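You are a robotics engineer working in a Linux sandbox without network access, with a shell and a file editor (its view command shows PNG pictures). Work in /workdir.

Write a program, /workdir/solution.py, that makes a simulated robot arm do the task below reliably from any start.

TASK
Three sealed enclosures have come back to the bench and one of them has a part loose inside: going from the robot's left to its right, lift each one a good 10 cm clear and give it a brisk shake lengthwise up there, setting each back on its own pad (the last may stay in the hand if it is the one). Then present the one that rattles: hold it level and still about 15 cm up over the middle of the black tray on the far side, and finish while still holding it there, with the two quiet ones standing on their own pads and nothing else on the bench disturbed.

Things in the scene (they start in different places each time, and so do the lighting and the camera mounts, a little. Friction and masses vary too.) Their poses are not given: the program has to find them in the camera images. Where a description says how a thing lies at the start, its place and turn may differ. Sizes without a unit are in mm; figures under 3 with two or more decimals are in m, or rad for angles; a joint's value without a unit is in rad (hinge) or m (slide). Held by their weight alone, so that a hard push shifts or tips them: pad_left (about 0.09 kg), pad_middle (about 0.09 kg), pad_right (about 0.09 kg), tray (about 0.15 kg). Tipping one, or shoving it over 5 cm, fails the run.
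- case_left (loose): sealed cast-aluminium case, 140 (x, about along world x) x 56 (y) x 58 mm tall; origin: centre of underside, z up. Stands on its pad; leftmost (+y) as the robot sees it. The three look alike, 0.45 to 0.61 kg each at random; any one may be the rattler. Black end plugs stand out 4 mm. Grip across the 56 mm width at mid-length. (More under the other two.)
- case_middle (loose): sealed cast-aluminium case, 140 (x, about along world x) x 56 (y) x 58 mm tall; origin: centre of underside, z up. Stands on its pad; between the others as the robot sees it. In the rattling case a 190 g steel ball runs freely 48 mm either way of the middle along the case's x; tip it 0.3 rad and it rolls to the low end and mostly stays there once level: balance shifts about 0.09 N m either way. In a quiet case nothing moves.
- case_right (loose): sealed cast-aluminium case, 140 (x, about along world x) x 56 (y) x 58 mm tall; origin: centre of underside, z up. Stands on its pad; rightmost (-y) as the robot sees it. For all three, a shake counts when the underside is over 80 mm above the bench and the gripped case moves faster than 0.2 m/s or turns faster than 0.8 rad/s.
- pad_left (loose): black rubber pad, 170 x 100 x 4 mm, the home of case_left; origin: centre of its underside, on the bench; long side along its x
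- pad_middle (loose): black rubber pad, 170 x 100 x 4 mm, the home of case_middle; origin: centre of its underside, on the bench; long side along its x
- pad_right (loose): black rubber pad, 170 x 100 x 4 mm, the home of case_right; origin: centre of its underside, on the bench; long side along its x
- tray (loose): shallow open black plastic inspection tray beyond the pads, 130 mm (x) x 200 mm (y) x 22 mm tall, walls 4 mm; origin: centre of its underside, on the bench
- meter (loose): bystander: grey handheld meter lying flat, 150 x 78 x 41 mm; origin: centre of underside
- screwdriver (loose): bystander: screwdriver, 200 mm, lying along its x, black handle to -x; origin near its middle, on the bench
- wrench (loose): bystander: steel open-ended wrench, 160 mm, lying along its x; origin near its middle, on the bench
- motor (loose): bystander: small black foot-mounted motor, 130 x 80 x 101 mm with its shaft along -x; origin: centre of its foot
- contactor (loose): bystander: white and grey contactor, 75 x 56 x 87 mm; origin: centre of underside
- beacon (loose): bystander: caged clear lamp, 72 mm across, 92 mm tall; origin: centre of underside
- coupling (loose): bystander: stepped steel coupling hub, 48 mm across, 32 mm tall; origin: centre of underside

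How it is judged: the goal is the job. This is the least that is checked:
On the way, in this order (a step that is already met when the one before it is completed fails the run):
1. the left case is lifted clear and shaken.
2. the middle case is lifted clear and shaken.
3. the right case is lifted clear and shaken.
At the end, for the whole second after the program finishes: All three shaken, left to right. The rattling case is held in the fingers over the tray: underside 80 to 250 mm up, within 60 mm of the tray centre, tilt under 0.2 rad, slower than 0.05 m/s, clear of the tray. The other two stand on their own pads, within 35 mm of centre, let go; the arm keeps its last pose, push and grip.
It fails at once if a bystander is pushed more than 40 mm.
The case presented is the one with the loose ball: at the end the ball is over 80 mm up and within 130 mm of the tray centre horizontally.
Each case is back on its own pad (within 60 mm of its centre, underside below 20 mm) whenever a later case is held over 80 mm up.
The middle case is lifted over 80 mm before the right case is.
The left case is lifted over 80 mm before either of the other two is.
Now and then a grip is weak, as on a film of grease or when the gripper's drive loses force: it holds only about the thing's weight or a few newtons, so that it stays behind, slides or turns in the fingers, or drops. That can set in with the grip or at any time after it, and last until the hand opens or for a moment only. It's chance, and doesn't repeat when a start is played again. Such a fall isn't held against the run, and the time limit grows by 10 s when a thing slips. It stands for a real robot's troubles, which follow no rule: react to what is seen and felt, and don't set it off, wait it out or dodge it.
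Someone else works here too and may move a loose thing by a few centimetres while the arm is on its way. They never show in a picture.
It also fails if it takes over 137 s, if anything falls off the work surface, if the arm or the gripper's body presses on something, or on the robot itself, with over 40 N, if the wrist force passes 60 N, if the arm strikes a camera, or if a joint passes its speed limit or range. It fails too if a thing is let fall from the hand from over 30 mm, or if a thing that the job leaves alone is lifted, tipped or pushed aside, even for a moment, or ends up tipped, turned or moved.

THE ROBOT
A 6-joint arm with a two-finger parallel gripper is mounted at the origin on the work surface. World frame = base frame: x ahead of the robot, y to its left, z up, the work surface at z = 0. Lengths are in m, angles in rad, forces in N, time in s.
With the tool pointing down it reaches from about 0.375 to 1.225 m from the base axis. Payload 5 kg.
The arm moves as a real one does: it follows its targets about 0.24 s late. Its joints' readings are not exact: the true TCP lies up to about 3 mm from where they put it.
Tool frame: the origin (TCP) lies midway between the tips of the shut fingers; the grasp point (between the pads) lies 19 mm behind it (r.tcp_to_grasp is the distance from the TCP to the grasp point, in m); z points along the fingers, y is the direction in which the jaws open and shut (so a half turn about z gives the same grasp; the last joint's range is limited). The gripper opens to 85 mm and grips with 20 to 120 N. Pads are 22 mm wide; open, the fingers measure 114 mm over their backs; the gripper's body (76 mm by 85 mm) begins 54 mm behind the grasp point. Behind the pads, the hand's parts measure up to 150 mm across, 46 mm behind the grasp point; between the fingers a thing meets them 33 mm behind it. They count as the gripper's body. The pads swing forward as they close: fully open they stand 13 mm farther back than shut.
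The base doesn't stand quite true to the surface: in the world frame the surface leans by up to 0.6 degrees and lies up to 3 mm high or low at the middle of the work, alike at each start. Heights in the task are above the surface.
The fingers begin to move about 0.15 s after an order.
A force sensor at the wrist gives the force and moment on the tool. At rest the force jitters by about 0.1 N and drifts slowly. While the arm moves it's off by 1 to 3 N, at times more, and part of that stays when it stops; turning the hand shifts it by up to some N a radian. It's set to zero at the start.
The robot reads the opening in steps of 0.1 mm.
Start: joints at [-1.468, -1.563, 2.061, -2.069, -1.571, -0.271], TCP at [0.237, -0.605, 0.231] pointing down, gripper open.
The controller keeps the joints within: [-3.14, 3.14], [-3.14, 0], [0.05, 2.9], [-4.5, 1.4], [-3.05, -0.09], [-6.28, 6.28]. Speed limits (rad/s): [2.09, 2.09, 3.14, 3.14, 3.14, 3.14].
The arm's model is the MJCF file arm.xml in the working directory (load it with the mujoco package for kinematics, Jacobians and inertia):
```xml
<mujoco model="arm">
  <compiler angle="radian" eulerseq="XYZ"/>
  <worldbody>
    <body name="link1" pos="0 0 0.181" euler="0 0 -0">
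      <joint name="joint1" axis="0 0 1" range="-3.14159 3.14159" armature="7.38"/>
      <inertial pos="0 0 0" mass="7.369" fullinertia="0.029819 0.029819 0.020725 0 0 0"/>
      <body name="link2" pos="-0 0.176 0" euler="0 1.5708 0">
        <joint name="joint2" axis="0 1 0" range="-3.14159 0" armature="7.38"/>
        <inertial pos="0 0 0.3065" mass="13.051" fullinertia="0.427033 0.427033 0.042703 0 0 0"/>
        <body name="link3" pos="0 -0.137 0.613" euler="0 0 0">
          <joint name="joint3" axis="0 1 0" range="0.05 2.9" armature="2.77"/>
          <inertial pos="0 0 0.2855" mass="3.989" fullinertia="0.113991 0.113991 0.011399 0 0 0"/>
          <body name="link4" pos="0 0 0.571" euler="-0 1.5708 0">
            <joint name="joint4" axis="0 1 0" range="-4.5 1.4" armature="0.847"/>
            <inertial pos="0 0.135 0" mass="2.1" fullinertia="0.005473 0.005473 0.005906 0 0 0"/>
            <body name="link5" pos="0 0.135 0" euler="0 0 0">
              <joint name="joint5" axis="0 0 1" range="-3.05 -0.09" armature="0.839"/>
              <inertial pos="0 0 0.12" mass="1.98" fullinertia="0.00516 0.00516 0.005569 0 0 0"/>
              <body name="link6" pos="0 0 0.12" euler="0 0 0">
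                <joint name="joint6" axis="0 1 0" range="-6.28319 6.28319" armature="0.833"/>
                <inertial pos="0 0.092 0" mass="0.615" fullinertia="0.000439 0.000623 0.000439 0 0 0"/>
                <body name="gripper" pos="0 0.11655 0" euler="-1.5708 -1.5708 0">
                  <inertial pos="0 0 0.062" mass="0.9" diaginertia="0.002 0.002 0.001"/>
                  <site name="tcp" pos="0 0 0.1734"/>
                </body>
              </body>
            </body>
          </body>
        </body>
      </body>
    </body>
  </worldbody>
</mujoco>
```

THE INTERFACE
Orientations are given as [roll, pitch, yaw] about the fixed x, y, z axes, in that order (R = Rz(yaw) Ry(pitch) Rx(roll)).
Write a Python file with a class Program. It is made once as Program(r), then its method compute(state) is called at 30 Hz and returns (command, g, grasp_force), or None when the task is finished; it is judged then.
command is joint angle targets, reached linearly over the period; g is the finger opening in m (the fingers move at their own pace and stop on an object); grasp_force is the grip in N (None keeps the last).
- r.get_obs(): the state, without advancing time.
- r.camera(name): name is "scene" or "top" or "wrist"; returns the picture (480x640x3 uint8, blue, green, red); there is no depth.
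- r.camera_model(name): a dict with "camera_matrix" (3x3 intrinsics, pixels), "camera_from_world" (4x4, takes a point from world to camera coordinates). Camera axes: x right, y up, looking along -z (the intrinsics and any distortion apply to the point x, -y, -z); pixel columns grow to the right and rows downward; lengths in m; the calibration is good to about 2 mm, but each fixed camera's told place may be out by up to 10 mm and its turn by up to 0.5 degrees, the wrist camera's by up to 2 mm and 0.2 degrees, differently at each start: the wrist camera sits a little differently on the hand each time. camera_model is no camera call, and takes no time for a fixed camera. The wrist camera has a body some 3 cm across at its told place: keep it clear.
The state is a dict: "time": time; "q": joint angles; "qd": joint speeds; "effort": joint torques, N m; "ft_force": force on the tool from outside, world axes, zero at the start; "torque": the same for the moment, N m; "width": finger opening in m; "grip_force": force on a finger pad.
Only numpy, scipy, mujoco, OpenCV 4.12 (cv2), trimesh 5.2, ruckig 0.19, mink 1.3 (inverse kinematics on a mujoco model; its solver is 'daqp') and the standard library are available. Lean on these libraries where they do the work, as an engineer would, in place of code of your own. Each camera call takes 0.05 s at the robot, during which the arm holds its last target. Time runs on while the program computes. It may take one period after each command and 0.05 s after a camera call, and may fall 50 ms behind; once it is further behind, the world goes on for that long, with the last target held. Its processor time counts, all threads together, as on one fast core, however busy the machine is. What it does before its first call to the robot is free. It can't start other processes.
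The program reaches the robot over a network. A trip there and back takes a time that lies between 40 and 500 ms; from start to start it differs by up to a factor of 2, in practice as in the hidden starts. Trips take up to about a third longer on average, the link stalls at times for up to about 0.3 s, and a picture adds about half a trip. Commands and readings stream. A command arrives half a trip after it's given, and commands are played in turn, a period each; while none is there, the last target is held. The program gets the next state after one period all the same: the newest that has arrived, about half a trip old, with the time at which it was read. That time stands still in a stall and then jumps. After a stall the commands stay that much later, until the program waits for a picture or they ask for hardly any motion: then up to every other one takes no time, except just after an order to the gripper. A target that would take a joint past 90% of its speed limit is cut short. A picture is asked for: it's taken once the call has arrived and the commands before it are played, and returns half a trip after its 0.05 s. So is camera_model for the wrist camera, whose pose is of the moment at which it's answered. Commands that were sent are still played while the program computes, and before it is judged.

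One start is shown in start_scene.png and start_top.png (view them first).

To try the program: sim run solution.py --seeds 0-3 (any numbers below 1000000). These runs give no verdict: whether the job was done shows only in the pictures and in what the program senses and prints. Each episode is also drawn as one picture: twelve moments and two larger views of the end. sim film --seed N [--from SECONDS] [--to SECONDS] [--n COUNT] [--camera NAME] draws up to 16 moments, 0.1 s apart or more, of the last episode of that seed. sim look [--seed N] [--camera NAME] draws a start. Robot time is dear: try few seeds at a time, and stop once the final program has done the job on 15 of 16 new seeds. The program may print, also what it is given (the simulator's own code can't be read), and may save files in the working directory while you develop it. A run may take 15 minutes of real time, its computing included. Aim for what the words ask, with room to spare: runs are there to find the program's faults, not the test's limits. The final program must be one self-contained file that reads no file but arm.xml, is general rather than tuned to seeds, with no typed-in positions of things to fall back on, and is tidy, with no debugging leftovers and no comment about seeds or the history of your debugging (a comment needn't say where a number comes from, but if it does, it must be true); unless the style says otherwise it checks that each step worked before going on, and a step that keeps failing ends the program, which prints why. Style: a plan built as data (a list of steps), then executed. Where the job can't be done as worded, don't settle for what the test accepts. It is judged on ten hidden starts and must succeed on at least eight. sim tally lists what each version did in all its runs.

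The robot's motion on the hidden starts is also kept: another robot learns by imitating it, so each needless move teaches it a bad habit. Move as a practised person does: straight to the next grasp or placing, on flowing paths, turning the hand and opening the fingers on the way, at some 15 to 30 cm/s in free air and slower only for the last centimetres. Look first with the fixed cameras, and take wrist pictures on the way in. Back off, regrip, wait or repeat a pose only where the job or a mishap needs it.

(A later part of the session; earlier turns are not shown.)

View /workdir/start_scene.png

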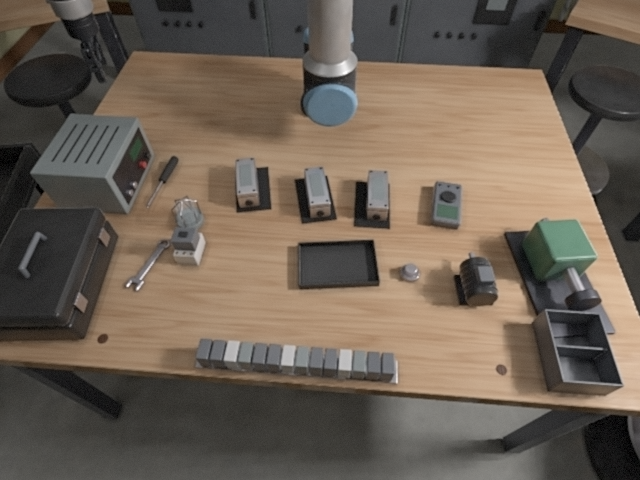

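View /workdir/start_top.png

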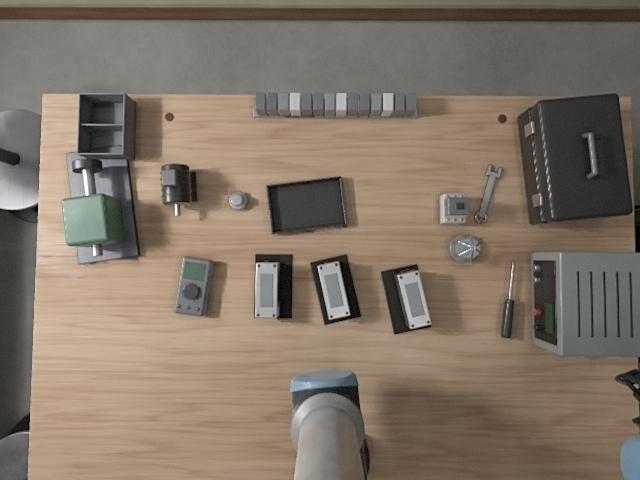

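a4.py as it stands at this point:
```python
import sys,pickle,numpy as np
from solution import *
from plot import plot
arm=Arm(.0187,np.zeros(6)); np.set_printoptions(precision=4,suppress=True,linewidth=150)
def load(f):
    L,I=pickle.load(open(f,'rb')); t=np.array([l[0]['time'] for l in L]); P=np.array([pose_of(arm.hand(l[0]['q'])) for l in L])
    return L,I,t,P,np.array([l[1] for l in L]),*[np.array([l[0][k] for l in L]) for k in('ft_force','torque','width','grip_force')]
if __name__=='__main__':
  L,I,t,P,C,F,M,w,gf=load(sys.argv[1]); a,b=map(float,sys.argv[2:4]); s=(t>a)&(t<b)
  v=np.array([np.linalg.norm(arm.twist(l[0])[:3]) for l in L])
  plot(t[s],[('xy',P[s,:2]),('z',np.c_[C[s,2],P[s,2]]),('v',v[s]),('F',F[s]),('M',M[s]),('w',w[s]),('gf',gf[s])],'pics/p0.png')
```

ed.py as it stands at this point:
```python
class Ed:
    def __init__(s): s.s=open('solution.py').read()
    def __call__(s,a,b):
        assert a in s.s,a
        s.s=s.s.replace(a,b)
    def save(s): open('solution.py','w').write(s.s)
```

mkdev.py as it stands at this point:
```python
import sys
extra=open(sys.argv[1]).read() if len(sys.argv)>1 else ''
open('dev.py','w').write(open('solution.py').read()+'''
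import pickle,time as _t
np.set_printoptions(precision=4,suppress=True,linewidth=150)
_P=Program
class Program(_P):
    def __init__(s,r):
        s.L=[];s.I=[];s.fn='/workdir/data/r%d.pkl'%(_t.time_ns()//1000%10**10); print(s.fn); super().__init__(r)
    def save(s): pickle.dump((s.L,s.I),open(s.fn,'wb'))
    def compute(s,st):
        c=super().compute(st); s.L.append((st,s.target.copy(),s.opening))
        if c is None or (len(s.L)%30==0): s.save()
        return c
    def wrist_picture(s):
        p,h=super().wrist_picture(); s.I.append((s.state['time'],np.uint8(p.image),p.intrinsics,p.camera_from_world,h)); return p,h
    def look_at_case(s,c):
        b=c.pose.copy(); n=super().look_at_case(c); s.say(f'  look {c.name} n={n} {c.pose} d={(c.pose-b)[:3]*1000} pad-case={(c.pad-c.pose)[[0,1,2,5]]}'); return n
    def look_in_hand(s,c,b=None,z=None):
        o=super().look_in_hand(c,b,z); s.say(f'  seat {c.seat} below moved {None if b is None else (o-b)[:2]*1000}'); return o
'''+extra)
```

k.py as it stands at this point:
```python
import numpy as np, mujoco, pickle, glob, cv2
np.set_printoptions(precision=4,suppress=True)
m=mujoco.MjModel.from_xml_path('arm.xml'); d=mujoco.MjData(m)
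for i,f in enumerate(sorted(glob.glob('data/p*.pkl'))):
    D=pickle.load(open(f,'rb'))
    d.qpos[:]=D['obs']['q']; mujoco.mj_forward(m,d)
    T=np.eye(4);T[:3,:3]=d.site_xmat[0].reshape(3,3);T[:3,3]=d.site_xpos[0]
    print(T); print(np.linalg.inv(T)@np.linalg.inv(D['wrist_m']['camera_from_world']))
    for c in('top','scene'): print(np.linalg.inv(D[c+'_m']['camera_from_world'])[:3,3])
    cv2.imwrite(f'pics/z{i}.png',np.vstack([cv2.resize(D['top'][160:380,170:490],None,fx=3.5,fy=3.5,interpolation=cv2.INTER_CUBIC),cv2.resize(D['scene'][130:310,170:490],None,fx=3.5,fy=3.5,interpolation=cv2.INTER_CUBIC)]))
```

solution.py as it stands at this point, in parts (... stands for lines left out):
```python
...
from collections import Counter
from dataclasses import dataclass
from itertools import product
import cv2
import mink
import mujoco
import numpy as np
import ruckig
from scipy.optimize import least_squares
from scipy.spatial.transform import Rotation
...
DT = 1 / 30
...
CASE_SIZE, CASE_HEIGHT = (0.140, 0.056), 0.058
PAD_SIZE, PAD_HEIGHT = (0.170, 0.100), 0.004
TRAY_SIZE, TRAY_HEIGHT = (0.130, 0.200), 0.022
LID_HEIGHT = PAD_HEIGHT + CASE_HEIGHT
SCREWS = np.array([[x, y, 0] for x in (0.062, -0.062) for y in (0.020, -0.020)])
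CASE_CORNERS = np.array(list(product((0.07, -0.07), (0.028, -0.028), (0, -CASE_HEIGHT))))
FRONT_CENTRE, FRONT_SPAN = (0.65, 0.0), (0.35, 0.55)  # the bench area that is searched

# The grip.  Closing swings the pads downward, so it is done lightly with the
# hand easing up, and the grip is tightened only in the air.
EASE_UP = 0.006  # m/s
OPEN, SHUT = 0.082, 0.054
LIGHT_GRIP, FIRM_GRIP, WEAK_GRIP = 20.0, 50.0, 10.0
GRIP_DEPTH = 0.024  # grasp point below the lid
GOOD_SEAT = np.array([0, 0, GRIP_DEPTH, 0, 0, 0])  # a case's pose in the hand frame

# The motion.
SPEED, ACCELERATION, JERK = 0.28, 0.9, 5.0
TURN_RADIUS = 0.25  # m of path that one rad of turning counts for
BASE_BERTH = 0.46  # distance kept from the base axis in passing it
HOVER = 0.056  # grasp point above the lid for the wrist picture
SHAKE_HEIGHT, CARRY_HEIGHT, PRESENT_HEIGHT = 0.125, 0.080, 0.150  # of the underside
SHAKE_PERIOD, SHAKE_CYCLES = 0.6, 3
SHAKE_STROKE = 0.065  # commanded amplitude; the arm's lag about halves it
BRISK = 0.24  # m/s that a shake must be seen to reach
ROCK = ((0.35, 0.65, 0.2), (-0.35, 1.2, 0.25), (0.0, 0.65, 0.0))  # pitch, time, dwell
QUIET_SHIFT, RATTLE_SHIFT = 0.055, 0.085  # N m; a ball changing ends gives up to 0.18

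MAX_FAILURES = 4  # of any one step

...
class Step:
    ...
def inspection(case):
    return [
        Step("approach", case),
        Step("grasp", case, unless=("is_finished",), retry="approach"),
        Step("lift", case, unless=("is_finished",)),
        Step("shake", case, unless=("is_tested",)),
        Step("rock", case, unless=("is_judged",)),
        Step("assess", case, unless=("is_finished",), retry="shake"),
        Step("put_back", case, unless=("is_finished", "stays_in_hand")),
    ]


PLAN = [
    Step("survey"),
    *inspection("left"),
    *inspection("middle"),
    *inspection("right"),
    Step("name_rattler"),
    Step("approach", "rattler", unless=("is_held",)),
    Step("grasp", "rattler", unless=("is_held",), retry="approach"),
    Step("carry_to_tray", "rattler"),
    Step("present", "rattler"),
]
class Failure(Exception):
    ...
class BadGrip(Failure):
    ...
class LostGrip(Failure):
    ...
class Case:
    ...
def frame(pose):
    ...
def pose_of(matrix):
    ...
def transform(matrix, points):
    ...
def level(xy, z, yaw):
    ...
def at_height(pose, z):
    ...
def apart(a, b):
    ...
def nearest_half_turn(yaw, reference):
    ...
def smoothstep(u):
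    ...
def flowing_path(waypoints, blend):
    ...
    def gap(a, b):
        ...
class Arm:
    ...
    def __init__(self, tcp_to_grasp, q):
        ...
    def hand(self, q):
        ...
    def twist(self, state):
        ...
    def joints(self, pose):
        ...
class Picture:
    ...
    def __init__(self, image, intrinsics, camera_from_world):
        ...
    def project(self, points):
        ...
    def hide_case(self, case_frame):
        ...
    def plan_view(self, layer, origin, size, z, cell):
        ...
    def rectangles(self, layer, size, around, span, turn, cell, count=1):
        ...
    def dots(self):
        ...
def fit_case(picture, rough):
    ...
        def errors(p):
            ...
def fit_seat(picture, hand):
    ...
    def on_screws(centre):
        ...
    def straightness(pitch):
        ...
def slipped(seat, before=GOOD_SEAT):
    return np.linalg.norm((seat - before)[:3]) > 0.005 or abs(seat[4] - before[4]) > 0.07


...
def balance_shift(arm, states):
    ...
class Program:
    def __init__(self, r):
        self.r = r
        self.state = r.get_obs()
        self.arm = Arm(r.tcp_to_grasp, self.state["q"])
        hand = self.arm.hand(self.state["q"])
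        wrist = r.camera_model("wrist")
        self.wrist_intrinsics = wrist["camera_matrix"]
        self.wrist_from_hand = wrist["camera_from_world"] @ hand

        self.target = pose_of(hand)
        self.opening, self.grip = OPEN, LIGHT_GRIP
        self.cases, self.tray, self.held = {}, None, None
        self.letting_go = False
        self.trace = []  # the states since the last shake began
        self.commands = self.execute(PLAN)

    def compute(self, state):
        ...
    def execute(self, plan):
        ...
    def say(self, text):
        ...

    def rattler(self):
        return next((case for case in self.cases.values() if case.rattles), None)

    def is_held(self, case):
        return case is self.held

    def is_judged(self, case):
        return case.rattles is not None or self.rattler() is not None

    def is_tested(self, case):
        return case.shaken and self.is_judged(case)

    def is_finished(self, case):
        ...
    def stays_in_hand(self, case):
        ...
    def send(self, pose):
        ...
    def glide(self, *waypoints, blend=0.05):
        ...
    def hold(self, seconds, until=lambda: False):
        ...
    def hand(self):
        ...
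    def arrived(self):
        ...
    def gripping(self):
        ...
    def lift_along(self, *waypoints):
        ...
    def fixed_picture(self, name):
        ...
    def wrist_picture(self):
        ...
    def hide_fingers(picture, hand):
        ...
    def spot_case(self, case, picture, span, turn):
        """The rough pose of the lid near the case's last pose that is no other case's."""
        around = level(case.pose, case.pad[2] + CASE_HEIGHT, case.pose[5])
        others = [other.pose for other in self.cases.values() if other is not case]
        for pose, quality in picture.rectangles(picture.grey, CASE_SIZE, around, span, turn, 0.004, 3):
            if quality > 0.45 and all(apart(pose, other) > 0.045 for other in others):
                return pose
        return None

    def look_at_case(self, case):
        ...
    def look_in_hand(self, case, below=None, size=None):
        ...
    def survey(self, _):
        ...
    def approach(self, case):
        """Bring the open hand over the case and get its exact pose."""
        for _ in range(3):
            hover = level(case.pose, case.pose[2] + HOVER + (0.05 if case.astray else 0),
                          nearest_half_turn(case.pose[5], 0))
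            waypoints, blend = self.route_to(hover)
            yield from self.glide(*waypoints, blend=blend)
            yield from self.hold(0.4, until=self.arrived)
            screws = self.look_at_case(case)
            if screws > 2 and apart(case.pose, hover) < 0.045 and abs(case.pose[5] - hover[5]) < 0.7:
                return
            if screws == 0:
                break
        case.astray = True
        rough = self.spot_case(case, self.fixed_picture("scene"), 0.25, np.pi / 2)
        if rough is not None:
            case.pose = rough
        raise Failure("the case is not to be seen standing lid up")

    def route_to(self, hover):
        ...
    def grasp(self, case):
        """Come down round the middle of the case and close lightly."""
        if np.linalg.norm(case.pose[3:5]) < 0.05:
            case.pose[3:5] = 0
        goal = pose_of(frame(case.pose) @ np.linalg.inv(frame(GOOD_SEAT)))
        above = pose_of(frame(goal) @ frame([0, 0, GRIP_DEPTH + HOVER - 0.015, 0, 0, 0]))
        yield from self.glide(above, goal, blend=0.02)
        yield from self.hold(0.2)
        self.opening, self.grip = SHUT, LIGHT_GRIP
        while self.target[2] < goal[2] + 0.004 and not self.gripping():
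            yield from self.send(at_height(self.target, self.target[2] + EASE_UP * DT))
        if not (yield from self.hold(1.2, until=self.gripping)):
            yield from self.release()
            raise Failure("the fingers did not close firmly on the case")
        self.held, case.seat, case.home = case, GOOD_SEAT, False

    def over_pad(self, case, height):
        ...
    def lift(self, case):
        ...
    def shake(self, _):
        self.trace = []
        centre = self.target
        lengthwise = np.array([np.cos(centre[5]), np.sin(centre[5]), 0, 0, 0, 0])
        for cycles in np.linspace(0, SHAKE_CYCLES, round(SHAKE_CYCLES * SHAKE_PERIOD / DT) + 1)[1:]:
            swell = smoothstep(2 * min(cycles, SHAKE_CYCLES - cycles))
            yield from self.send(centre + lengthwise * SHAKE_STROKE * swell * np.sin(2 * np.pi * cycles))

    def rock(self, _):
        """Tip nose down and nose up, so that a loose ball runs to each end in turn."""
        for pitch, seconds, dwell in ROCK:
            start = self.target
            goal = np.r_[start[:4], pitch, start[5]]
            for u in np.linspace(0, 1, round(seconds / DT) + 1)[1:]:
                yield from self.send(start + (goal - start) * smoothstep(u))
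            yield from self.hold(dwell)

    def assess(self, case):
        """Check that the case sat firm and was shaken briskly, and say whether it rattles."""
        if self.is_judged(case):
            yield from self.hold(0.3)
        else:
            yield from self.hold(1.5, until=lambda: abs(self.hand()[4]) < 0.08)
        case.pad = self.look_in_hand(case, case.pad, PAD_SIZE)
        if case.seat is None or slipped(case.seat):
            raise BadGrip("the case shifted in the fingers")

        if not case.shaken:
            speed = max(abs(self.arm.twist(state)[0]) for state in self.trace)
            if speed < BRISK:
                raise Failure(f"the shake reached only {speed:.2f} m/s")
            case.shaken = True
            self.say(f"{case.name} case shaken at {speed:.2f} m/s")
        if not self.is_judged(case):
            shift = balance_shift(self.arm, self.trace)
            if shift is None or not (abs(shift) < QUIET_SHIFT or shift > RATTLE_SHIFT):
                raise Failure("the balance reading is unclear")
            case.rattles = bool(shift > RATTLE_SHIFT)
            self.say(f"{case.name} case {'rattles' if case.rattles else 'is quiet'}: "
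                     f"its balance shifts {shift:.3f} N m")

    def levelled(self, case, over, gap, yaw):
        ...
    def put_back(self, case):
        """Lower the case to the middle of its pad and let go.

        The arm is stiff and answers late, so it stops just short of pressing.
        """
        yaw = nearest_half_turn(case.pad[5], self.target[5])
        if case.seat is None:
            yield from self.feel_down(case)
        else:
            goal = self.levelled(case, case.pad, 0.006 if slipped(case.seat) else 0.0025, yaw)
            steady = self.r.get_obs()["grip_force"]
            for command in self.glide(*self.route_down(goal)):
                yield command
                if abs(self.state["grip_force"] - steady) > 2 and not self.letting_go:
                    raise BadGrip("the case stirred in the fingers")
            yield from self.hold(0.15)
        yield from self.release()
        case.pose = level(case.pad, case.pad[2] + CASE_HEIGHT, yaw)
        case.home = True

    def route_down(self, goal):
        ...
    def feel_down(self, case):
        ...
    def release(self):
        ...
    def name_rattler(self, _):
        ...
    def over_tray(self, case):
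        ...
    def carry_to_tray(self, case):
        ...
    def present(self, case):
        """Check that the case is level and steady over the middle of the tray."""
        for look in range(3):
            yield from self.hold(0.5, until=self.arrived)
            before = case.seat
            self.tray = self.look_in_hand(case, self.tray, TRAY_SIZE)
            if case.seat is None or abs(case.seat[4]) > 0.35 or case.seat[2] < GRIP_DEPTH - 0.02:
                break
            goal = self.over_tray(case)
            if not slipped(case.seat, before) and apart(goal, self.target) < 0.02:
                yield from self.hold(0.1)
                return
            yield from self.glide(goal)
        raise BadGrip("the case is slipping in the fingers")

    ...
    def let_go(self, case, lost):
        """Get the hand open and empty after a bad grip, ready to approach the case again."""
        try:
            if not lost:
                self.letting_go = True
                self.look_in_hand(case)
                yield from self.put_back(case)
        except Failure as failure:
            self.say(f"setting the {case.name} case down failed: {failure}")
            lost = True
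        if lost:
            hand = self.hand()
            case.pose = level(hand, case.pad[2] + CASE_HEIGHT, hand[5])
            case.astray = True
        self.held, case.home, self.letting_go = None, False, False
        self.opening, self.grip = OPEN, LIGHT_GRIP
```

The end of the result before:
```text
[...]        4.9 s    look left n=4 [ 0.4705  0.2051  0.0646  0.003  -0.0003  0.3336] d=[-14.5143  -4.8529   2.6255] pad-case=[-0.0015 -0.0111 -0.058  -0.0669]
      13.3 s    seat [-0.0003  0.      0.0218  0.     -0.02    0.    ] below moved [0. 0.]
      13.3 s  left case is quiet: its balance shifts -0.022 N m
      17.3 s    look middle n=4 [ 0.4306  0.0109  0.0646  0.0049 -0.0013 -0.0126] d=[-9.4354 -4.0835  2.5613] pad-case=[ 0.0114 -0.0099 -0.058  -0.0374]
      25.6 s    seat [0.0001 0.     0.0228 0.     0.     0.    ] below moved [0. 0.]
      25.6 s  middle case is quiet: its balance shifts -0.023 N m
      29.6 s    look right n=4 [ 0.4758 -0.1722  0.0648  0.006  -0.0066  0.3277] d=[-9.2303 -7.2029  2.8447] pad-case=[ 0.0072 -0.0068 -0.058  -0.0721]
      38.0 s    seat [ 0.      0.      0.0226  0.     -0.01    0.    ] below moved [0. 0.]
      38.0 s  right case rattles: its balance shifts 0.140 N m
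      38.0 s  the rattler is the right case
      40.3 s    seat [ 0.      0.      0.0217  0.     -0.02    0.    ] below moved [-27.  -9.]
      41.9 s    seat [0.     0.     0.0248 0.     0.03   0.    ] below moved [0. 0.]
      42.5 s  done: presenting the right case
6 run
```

```bash
cd /workdir; python a4.py data/r6313949286.pkl 42 52; ls pics | grep film | tail -12; sim film --seed 5 --from 45 --to 51.8 --n 8 --camera wrist; sim film --seed 8 --from 31 --to 45 --n 16
```

View /workdir/pics/p0.png

```text
film_10_2.png
film_10_3.png
film_16_4.png
film_16_5.png
film_16_6.png
film_16_7.png
film_16_8.png
film_16_9.png
film_3_0.png
film_4_0.png
film_5_2.png
film_6_0.png
picture: /workdir/pics/part_0_5.png
picture: /workdir/pics/part_1_8.png
```

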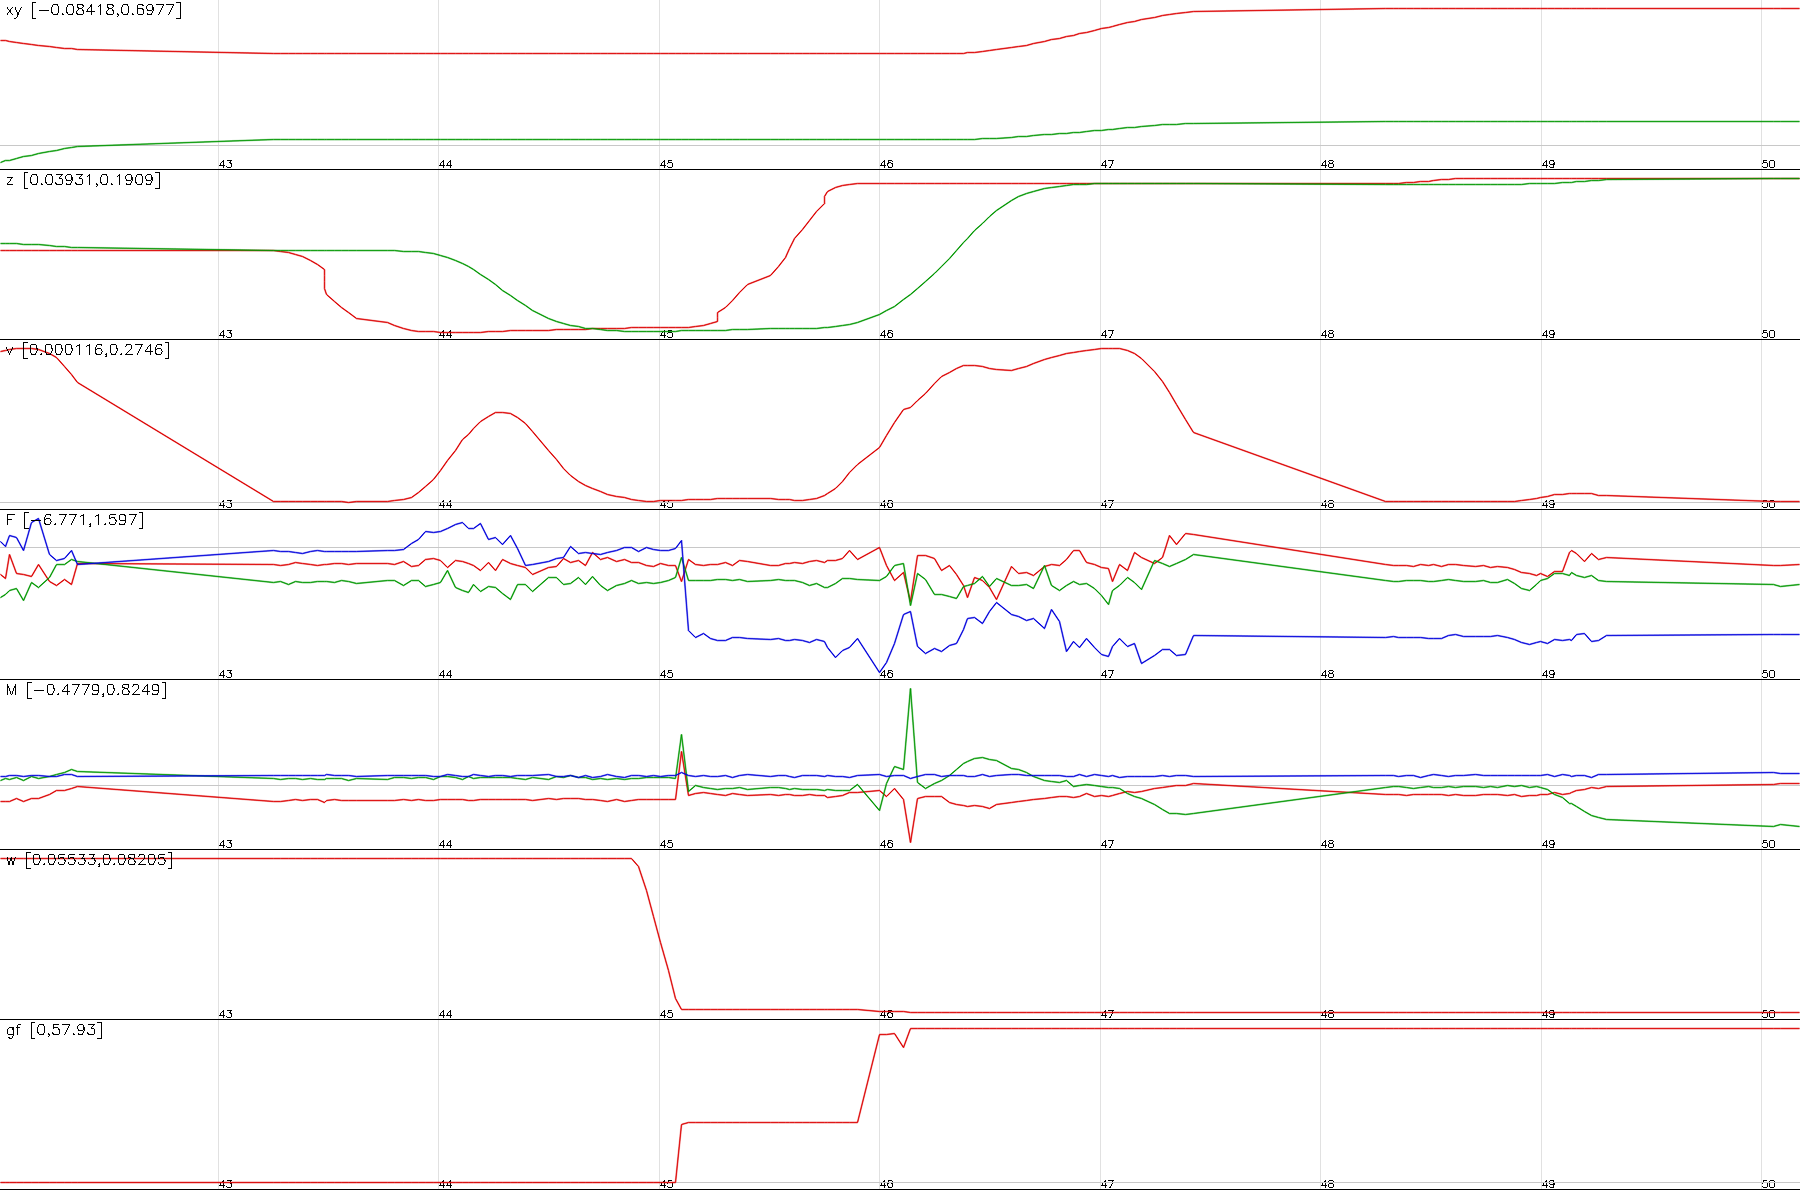

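View /workdir/pics/part_0_5.png

View /workdir/pics/part_1_8.png

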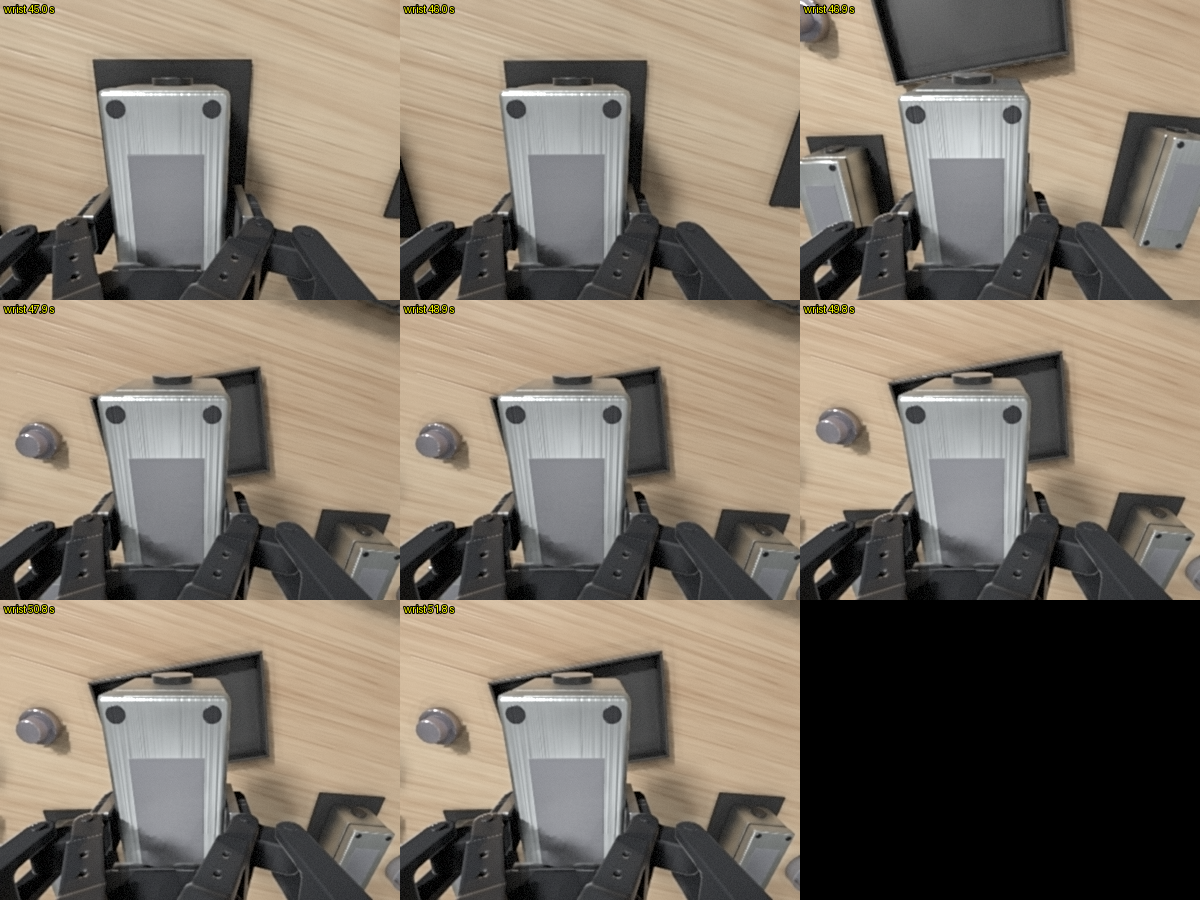

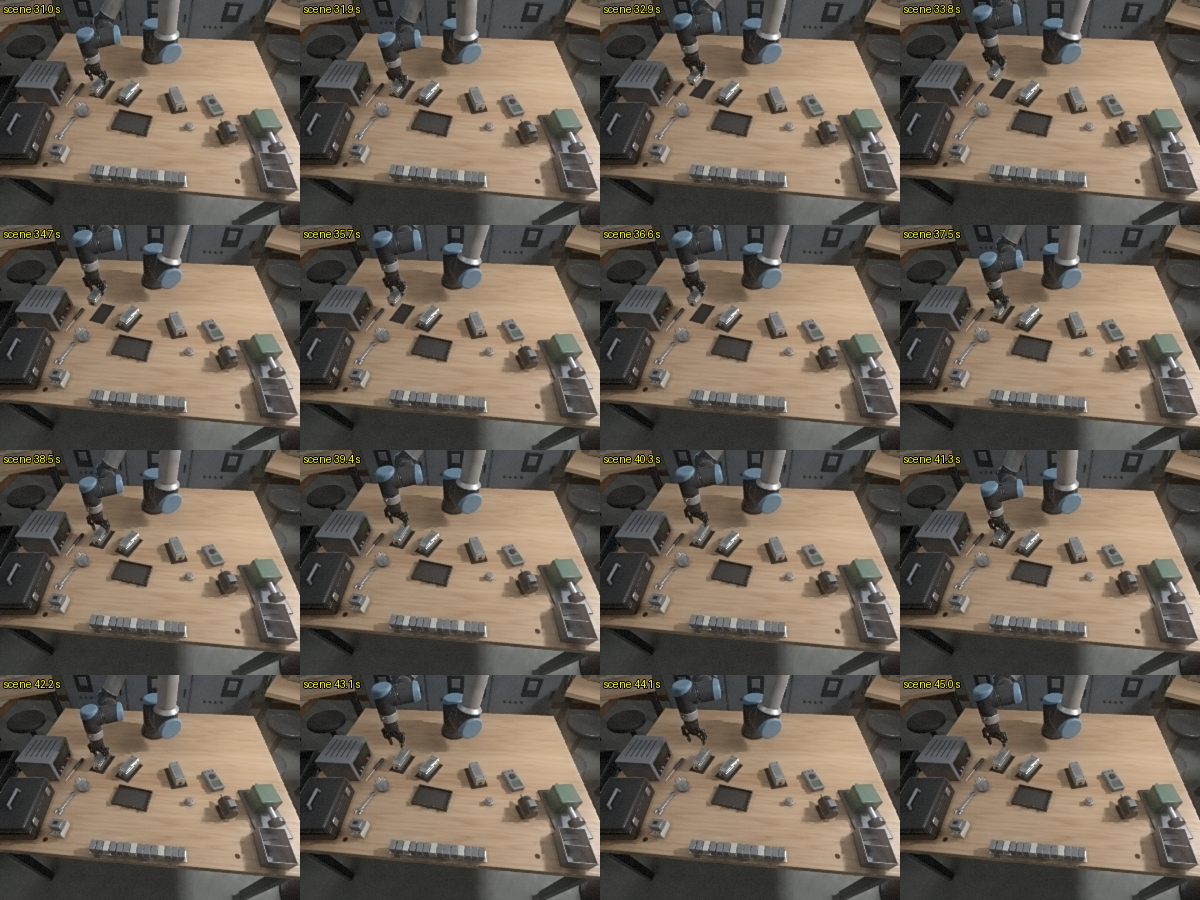

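```bash
cd /workdir; python - <<'E'
from ed import Ed
rep=Ed()
rep('Step("shake", case, unless=("is_tested",))','Step("shake", case, unless=("is_shaken",))')
rep('''    def is_judged(''','''    def is_shaken(self, case):
        return case.shaken

    def is_judged(''')
rep('''    def rock(self, _):
        """Tip nose down and nose up, so that a loose ball runs to each end in turn."""
''','''    def rock(self, case):
        """Tip nose down and nose up, so that a loose ball runs to each end in turn."""
        if case.shaken:
            self.trace = []
''')
rep("# the states since the last shake began","# the states since the present test of a case began")
rep('''        if case.seat is None or slipped(case.seat):
            raise BadGrip("the case shifted in the fingers")
''','''        if case.seat is None:
            raise BadGrip("the case hangs askew in the fingers")
''')
rep('''        if not self.is_judged(case):
            shift =''','''        if not self.is_judged(case):
            if slipped(case.seat):
                raise BadGrip("the case shifted in the fingers, which spoils the balance reading")
            shift =''')
rep('"""Check that the case sat firm and was shaken briskly, and say whether it rattles."""','"""See how the case sits, check that it was shaken briskly, and say whether it rattles."""')
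rep("[:3]) > 0.005 or","[:3]) > 0.006 or")
rep('''        goal = pose_of(frame(case.pose) @ np.linalg.inv(frame(GOOD_SEAT)))
''','''        goal = pose_of(frame(case.pose) @ frame([0, 0, -GRIP_DEPTH - EASE_UP_LOSS, 0, 0, 0]))
''')
rep("EASE_UP = 0.006  # m/s\n","EASE_UP, EASE_UP_LOSS = 0.006, 0.001  # its speed, and the depth it costs\n")
rep.save()
E
cat > inj.py <<'E'
_Q=Program
class Program(_Q):
    n=0; done=set()
    def compute(s,st):
        c=super().compute(st)
        if c is None: return c
        if s.held and not s.n:
            if 'a' not in s.done and s.target[4]<-0.3: s.done.add('a'); s.n=6; s.say('INJECT rock')
            elif 'b' not in s.done and s.held.name=='middle' and not s.held.shaken and s.target[2]>.15 and apart(s.target,s.held.pad)>.055: s.done.add('b'); s.n=6; s.say('INJECT shake')
            elif 'c' not in s.done and s.held.rattles and apart(s.target,s.tray)<.06: s.done.add('c'); s.n=6; s.say('INJECT carry')
        if s.n: s.n-=1; return c[0],.062,c[2]
        return c
E
python mkdev.py inj.py; sim run dev.py --seeds 10 | grep -v "shaken at"
```

```text
seed 10: ran (42.31 s, 0.39 s of it while the program computed)
  peaks (forces smoothed over 0.04 s; joint_speed as a share of its limit): {'wrist_N': 10.86, 'joint_speed': 0.4}
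  printed:
    /workdir/data/r6559809699.pkl
       5.0 s    look left n=4 [ 0.5609  0.1796  0.0636  0.0027  0.0036 -0.1418] d=[-4.1278 -0.4384  1.6303] pad-case=[ 0.0021  0.0084 -0.058  -0.0554]
      12.4 s  INJECT rock
      13.0 s  rock left failed: the grip went weak
      13.0 s    seat None below moved None
      13.9 s  setting the left case down failed: the case left the fingers
      15.1 s    look left n=4 [ 0.5887  0.187   0.0642 -0.0002  0.0028 -0.0886] d=[25.5934 -0.9807  0.601 ] pad-case=[-0.0197  0.001  -0.0586 -0.0586]
      24.3 s    seat [0.001 0.    0.023 0.    0.    0.   ] below moved [0. 0.]
      24.3 s  left case is quiet: its balance shifts -0.029 N m
      28.6 s    look middle n=4 [ 0.5269  0.0347  0.0631  0.0016  0.006  -0.0301] d=[-3.0562 -0.2738  1.1158] pad-case=[-0.0029 -0.0057 -0.058  -0.0699]
      32.6 s  INJECT shake
      33.3 s  shake middle failed: the grip went weak
      33.3 s    seat None below moved None
      34.1 s  setting the middle case down failed: the case left the fingers
      35.0 s    look middle n=0 [ 0.4714  0.0341  0.0631  0.      0.     -0.0999] d=[0. 0. 0.] pad-case=[ 0.0526 -0.0051 -0.058  -0.0001]
      35.0 s  approach middle failed: the case is not to be seen standing lid up
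      36.4 s    look middle n=0 [ 0.4714  0.0341  0.0631  0.      0.     -0.0999] d=[0. 0. 0.] pad-case=[ 0.0526 -0.0051 -0.058  -0.0001]
      36.4 s  approach middle failed: the case is not to be seen standing lid up
      37.9 s    look middle n=0 [ 0.4714  0.0341  0.0631  0.      0.     -0.0999] d=[0. 0. 0.] pad-case=[ 0.0526 -0.0051 -0.058  -0.0001]
      37.9 s  approach middle failed: the case is not to be seen standing lid up
      39.4 s    look middle n=0 [ 0.4714  0.0341  0.0631  0.      0.     -0.0999] d=[0. 0. 0.] pad-case=[ 0.0526 -0.0051 -0.058  -0.0001]
      39.4 s  approach middle failed: the case is not to be seen standing lid up
      39.4 s  giving up: approach middle keeps failing (the case is not to be seen standing lid up)
seed 10 drawn, picture: /workdir/pics/film_17_10.png
1 run
```

```bash
cd /workdir; sim film --seed 10 --from 32.6 --to 34.8 --n 12
```

View /workdir/pics/film_17_10.png

```text
picture: /workdir/pics/part_2_10.png
```

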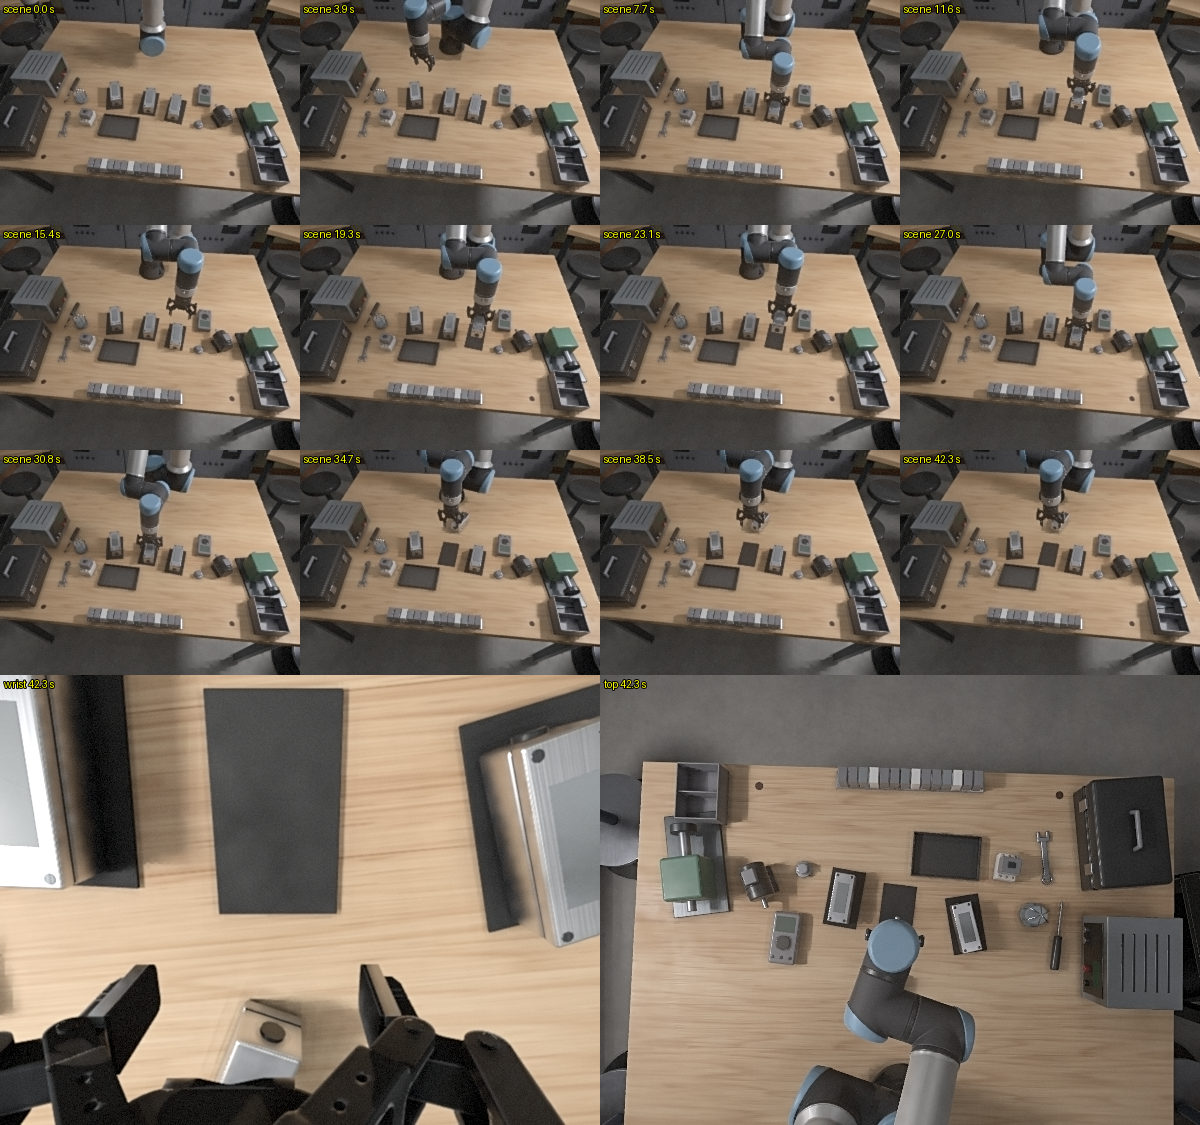

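View /workdir/pics/part_2_10.png

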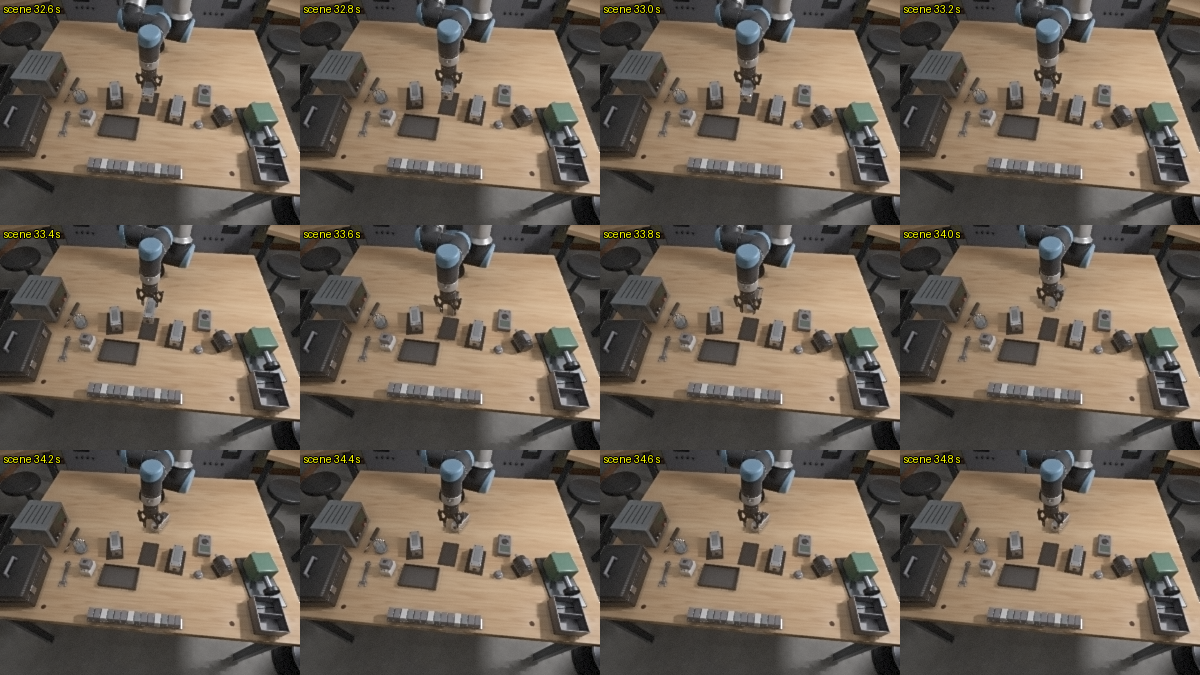

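```bash
cd /workdir; python - <<'E'
from ed import Ed
rep=Ed()
rep("0.125, 0.080, 0.150","0.118, 0.080, 0.150")
rep("SHAKE_PERIOD, SHAKE_CYCLES = 0.6, 3","SHAKE_PERIOD, SHAKE_CYCLES = 0.6, 2.5")
rep("SHAKE_STROKE = 0.065","SHAKE_STROKE = 0.06")
rep("BASE_BERTH = 0.46  # distance kept from the base axis in passing it\n","BASE_BERTH = 0.46  # distance kept from the base axis in passing it\nREACH = (0.36, 1.2)  # from the base axis, with the tool pointing down\nOUT_OF_VIEW = 0.34  # hand height at which the scene camera sees the bench under it\n")
rep('''        case.astray = True
        rough = self.spot_case(case, self.fixed_picture("scene"), 0.25, np.pi / 2)
        if rough is not None:
            case.pose = rough
        raise Failure("the case is not to be seen standing lid up")
''','''        yield from self.search(case)
        raise Failure("the case is not to be seen standing lid up within reach")

    def search(self, case):
        """Lift the hand out of the way and look for a stray case with the scene camera."""
        case.astray = True
        yield from self.glide(at_height(self.target, OUT_OF_VIEW))
        yield from self.hold(0.3)
        rough = self.spot_case(case, self.fixed_picture("scene"), 0.3, np.pi / 2)
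        if rough is not None and REACH[0] < np.linalg.norm(rough[:2]) < REACH[1]:
            case.pose = rough
''')
rep('''                self.look_in_hand(case)
''','''                yield from self.hold(0.1)
                self.look_in_hand(case)
''')
rep("quality > 0.45 and","quality > 0.5 and")
rep.save()
E
python - <<'E'
from a4 import *
import glob
S=[(D['scene'],D['scene_m']['camera_matrix'],D['scene_m']['camera_from_world']) for D in [pickle.load(open(f,'rb')) for f in glob.glob('data/p*.pkl')]]
S+=[(p[2],*p[3]) for p in pickle.load(open('data/e_second.pkl','rb'))[1] if p[0]=='scene']
for s in S:
    p=Picture(*s); print([(o[[0,1,5]],round(float(q),2)) for o,q in p.rectangles(p.grey,CASE_SIZE,level((.5,.1),.062,0),.4,np.pi/2,.004,4)])
E
sed -i "s/s.target\[4\]<-0.3/s.target[4]>0.3/; s/apart(s.target,s.held.pad)>.055/apart(s.target,s.held.pad)>.03/" inj.py; python mkdev.py inj.py; sim run dev.py --seeds 11-12 | grep -v "shaken at"
```

```text
[(array([0.536 , 0.296 , 0.6381]), 0.83), (array([ 0.424 , -0.12  , -0.3436]), 0.83), (array([ 0.336 , -0.284 , -0.4418]), 0.77), (array([ 0.58, -0.3 ,  0.54]), 0.66)]
[(array([ 0.46  , -0.152 ,  0.1963]), 0.78), (array([0.516 , 0.32  , 0.2945]), 0.73), (array([ 0.416 ,  0.056 , -0.0982]), 0.7), (array([0.584 , 0.432 , 0.1963]), 0.47)]
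[(array([ 0.488 ,  0.224 , -0.1963]), 0.84), (array([ 0.492 ,  0.048 , -0.0982]), 0.79), (array([ 0.548 , -0.144 , -0.0491]), 0.77), (array([0.52  , 0.412 , 0.4418]), 0.45)]
seed 11: ran (66.8 s, 0.97 s of it while the program computed)
  peaks (forces smoothed over 0.04 s; joint_speed as a share of its limit): {'wrist_N': 18.33, 'joint_speed': 0.36}
  printed:
    /workdir/data/r6683965454.pkl
       5.2 s    look left n=4 [ 0.3805  0.2589  0.0626 -0.0023  0.0011 -0.1769] d=[5.4702 3.8534 0.5762] pad-case=[ 0.0085 -0.0119 -0.058   0.0686]
      10.7 s  INJECT rock
      11.3 s  rock left failed: the grip went weak
      11.4 s    seat None below moved None
      12.1 s  setting the left case down failed: the case left the fingers
      13.3 s    look left n=4 [ 0.3666  0.2452  0.0636 -0.0029 -0.      0.021 ] d=[-22.4182  -1.8366   1.0506] pad-case=[ 0.0184  0.0018 -0.0591 -0.1293]
      22.0 s    seat [0.0004 0.     0.0234 0.     0.01   0.    ] below moved [0. 0.]
      22.0 s  left case is quiet: its balance shifts -0.013 N m
      26.3 s    look middle n=4 [0.4696 0.0583 0.0634 0.005  0.0016 0.1685] d=[ 9.5694 -1.7292  1.4129] pad-case=[-0.0036  0.0057 -0.058  -0.0602]
      29.9 s  INJECT shake
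      30.6 s  shake middle failed: the grip went weak
      30.7 s    seat None below moved None
      31.4 s  setting the middle case down failed: the case left the fingers
      32.3 s    look middle n=4 [0.5222 0.1039 0.064  0.0028 0.0025 0.3842] d=[ 7.5939 34.8501  0.602 ] pad-case=[-0.0562 -0.0399 -0.0586 -0.2259]
      41.3 s    seat [0.0005 0.     0.0247 0.     0.02   0.    ] below moved [0. 0.]
      41.3 s  middle case is quiet: its balance shifts -0.018 N m
      45.6 s    look right n=4 [ 0.4839 -0.144   0.0634  0.002   0.0015  0.1371] d=[ 8.8938 -4.0052  1.3673] pad-case=[-0.0089  0.006  -0.058   0.0101]
      53.9 s    seat [0.0003 0.     0.0216 0.     0.     0.    ] below moved [0. 0.]
      53.9 s  right case rattles: its balance shifts 0.163 N m
      53.9 s  the rattler is the right case
      55.5 s  INJECT carry
      56.1 s  present rattler failed: the grip went weak
      56.1 s    seat None below moved None
      56.8 s  setting the right case down failed: the case left the fingers
      57.8 s    look right n=4 [ 0.5956 -0.0512  0.0767  0.0214 -0.2882  0.2793] d=[-65.6383 -32.814   13.3779] pad-case=[-0.1206 -0.0868 -0.0714 -0.1321]
      59.6 s    look right n=4 [ 0.5962 -0.0517  0.0772  0.0235 -0.2875  0.2805] d=[ 0.657  -0.5334  0.4049] pad-case=[-0.1212 -0.0863 -0.0718 -0.1333]
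      64.2 s    seat [ 0.0012  0.      0.0233  0.     -0.01    0.    ] below moved [15.  0.]
      65.1 s  done: presenting the right case
seed 12: ran (69.95 s, 1.13 s of it while the program computed)
  peaks (forces smoothed over 0.04 s; joint_speed as a share of its limit): {'wrist_N': 15.28, 'joint_speed': 0.36}
  printed:
    /workdir/data/r6684015818.pkl
       5.0 s    look left n=4 [ 0.3791  0.2471  0.0649  0.0025 -0.0009 -0.0856] d=[-5.8513 -2.8988  2.899 ] pad-case=[ 0.0039  0.0069 -0.058   0.0634]
      10.4 s  INJECT rock
      11.0 s  rock left failed: the grip went weak
      11.1 s    seat None below moved None
      11.9 s  setting the left case down failed: the case left the fingers
      13.0 s    look left n=4 [ 0.3584  0.2593  0.0656  0.0032 -0.0031 -0.0445] d=[-24.5539   5.26     0.6732] pad-case=[ 0.0166 -0.0073 -0.0587  0.0473]
      21.7 s    seat [0.0001 0.     0.0233 0.     0.     0.    ] below moved [0. 0.]
      21.7 s  left case is quiet: its balance shifts -0.018 N m
      25.9 s    look middle n=4 [ 0.445   0.0529  0.0654  0.0031 -0.0022  0.1483] d=[-0.0008 -7.08    3.4067] pad-case=[ 0.01    0.0071 -0.058   0.0239]
      29.6 s  INJECT shake
      30.4 s  shake middle failed: the grip went weak
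      30.5 s    seat None below moved None
      31.3 s  setting the middle case down failed: the case left the fingers
      32.1 s    look middle n=4 [ 0.4811  0.0765  0.0659  0.0049 -0.0022  0.3504] d=[21.2458 15.8463  0.4764] pad-case=[-0.0261 -0.0145 -0.0585 -0.2031]
      40.8 s    seat [0.0002 0.     0.0234 0.     0.     0.    ] below moved [0. 0.]
      40.8 s  middle case rattles: its balance shifts 0.152 N m
      45.5 s    look right n=4 [ 0.5391 -0.251   0.0657  0.0053 -0.0014 -0.1608] d=[ 4.0607 -5.991   3.724 ] pad-case=[-0.0061 -0.01   -0.058  -0.0725]
      50.7 s    seat [-0.0002  0.      0.0236  0.      0.      0.    ] below moved [0. 0.]
      53.0 s  the rattler is the middle case
      55.4 s    look middle n=4 [ 0.4543  0.0624  0.0655  0.0038 -0.0021  0.1448] d=[-0.749   0.4492  0.1304] pad-case=[-0.0013 -0.0004 -0.0581  0.0024]
      59.3 s  INJECT carry
      59.9 s  present rattler failed: the grip went weak
      60.0 s    seat None below moved None
      60.7 s  setting the middle case down failed: the case left the fingers
      61.6 s    look middle n=4 [ 0.6824  0.1734  0.0775 -0.0215  0.1396  0.1782] d=[ -9.1863 -12.384   12.1066] pad-case=[-0.2294 -0.1114 -0.0701 -0.031 ]
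      65.7 s    seat [ 0.0012  0.      0.0162  0.     -0.1     0.    ] below moved [ -3. -12.]
      67.5 s    seat [ 0.001   0.      0.0192  0.     -0.05    0.    ] below moved [0. 0.]
      68.2 s  done: presenting the middle case
seed 11 drawn, picture: /workdir/pics/film_19_11.png
seed 12 drawn, picture: /workdir/pics/film_19_12.png
2 run
```

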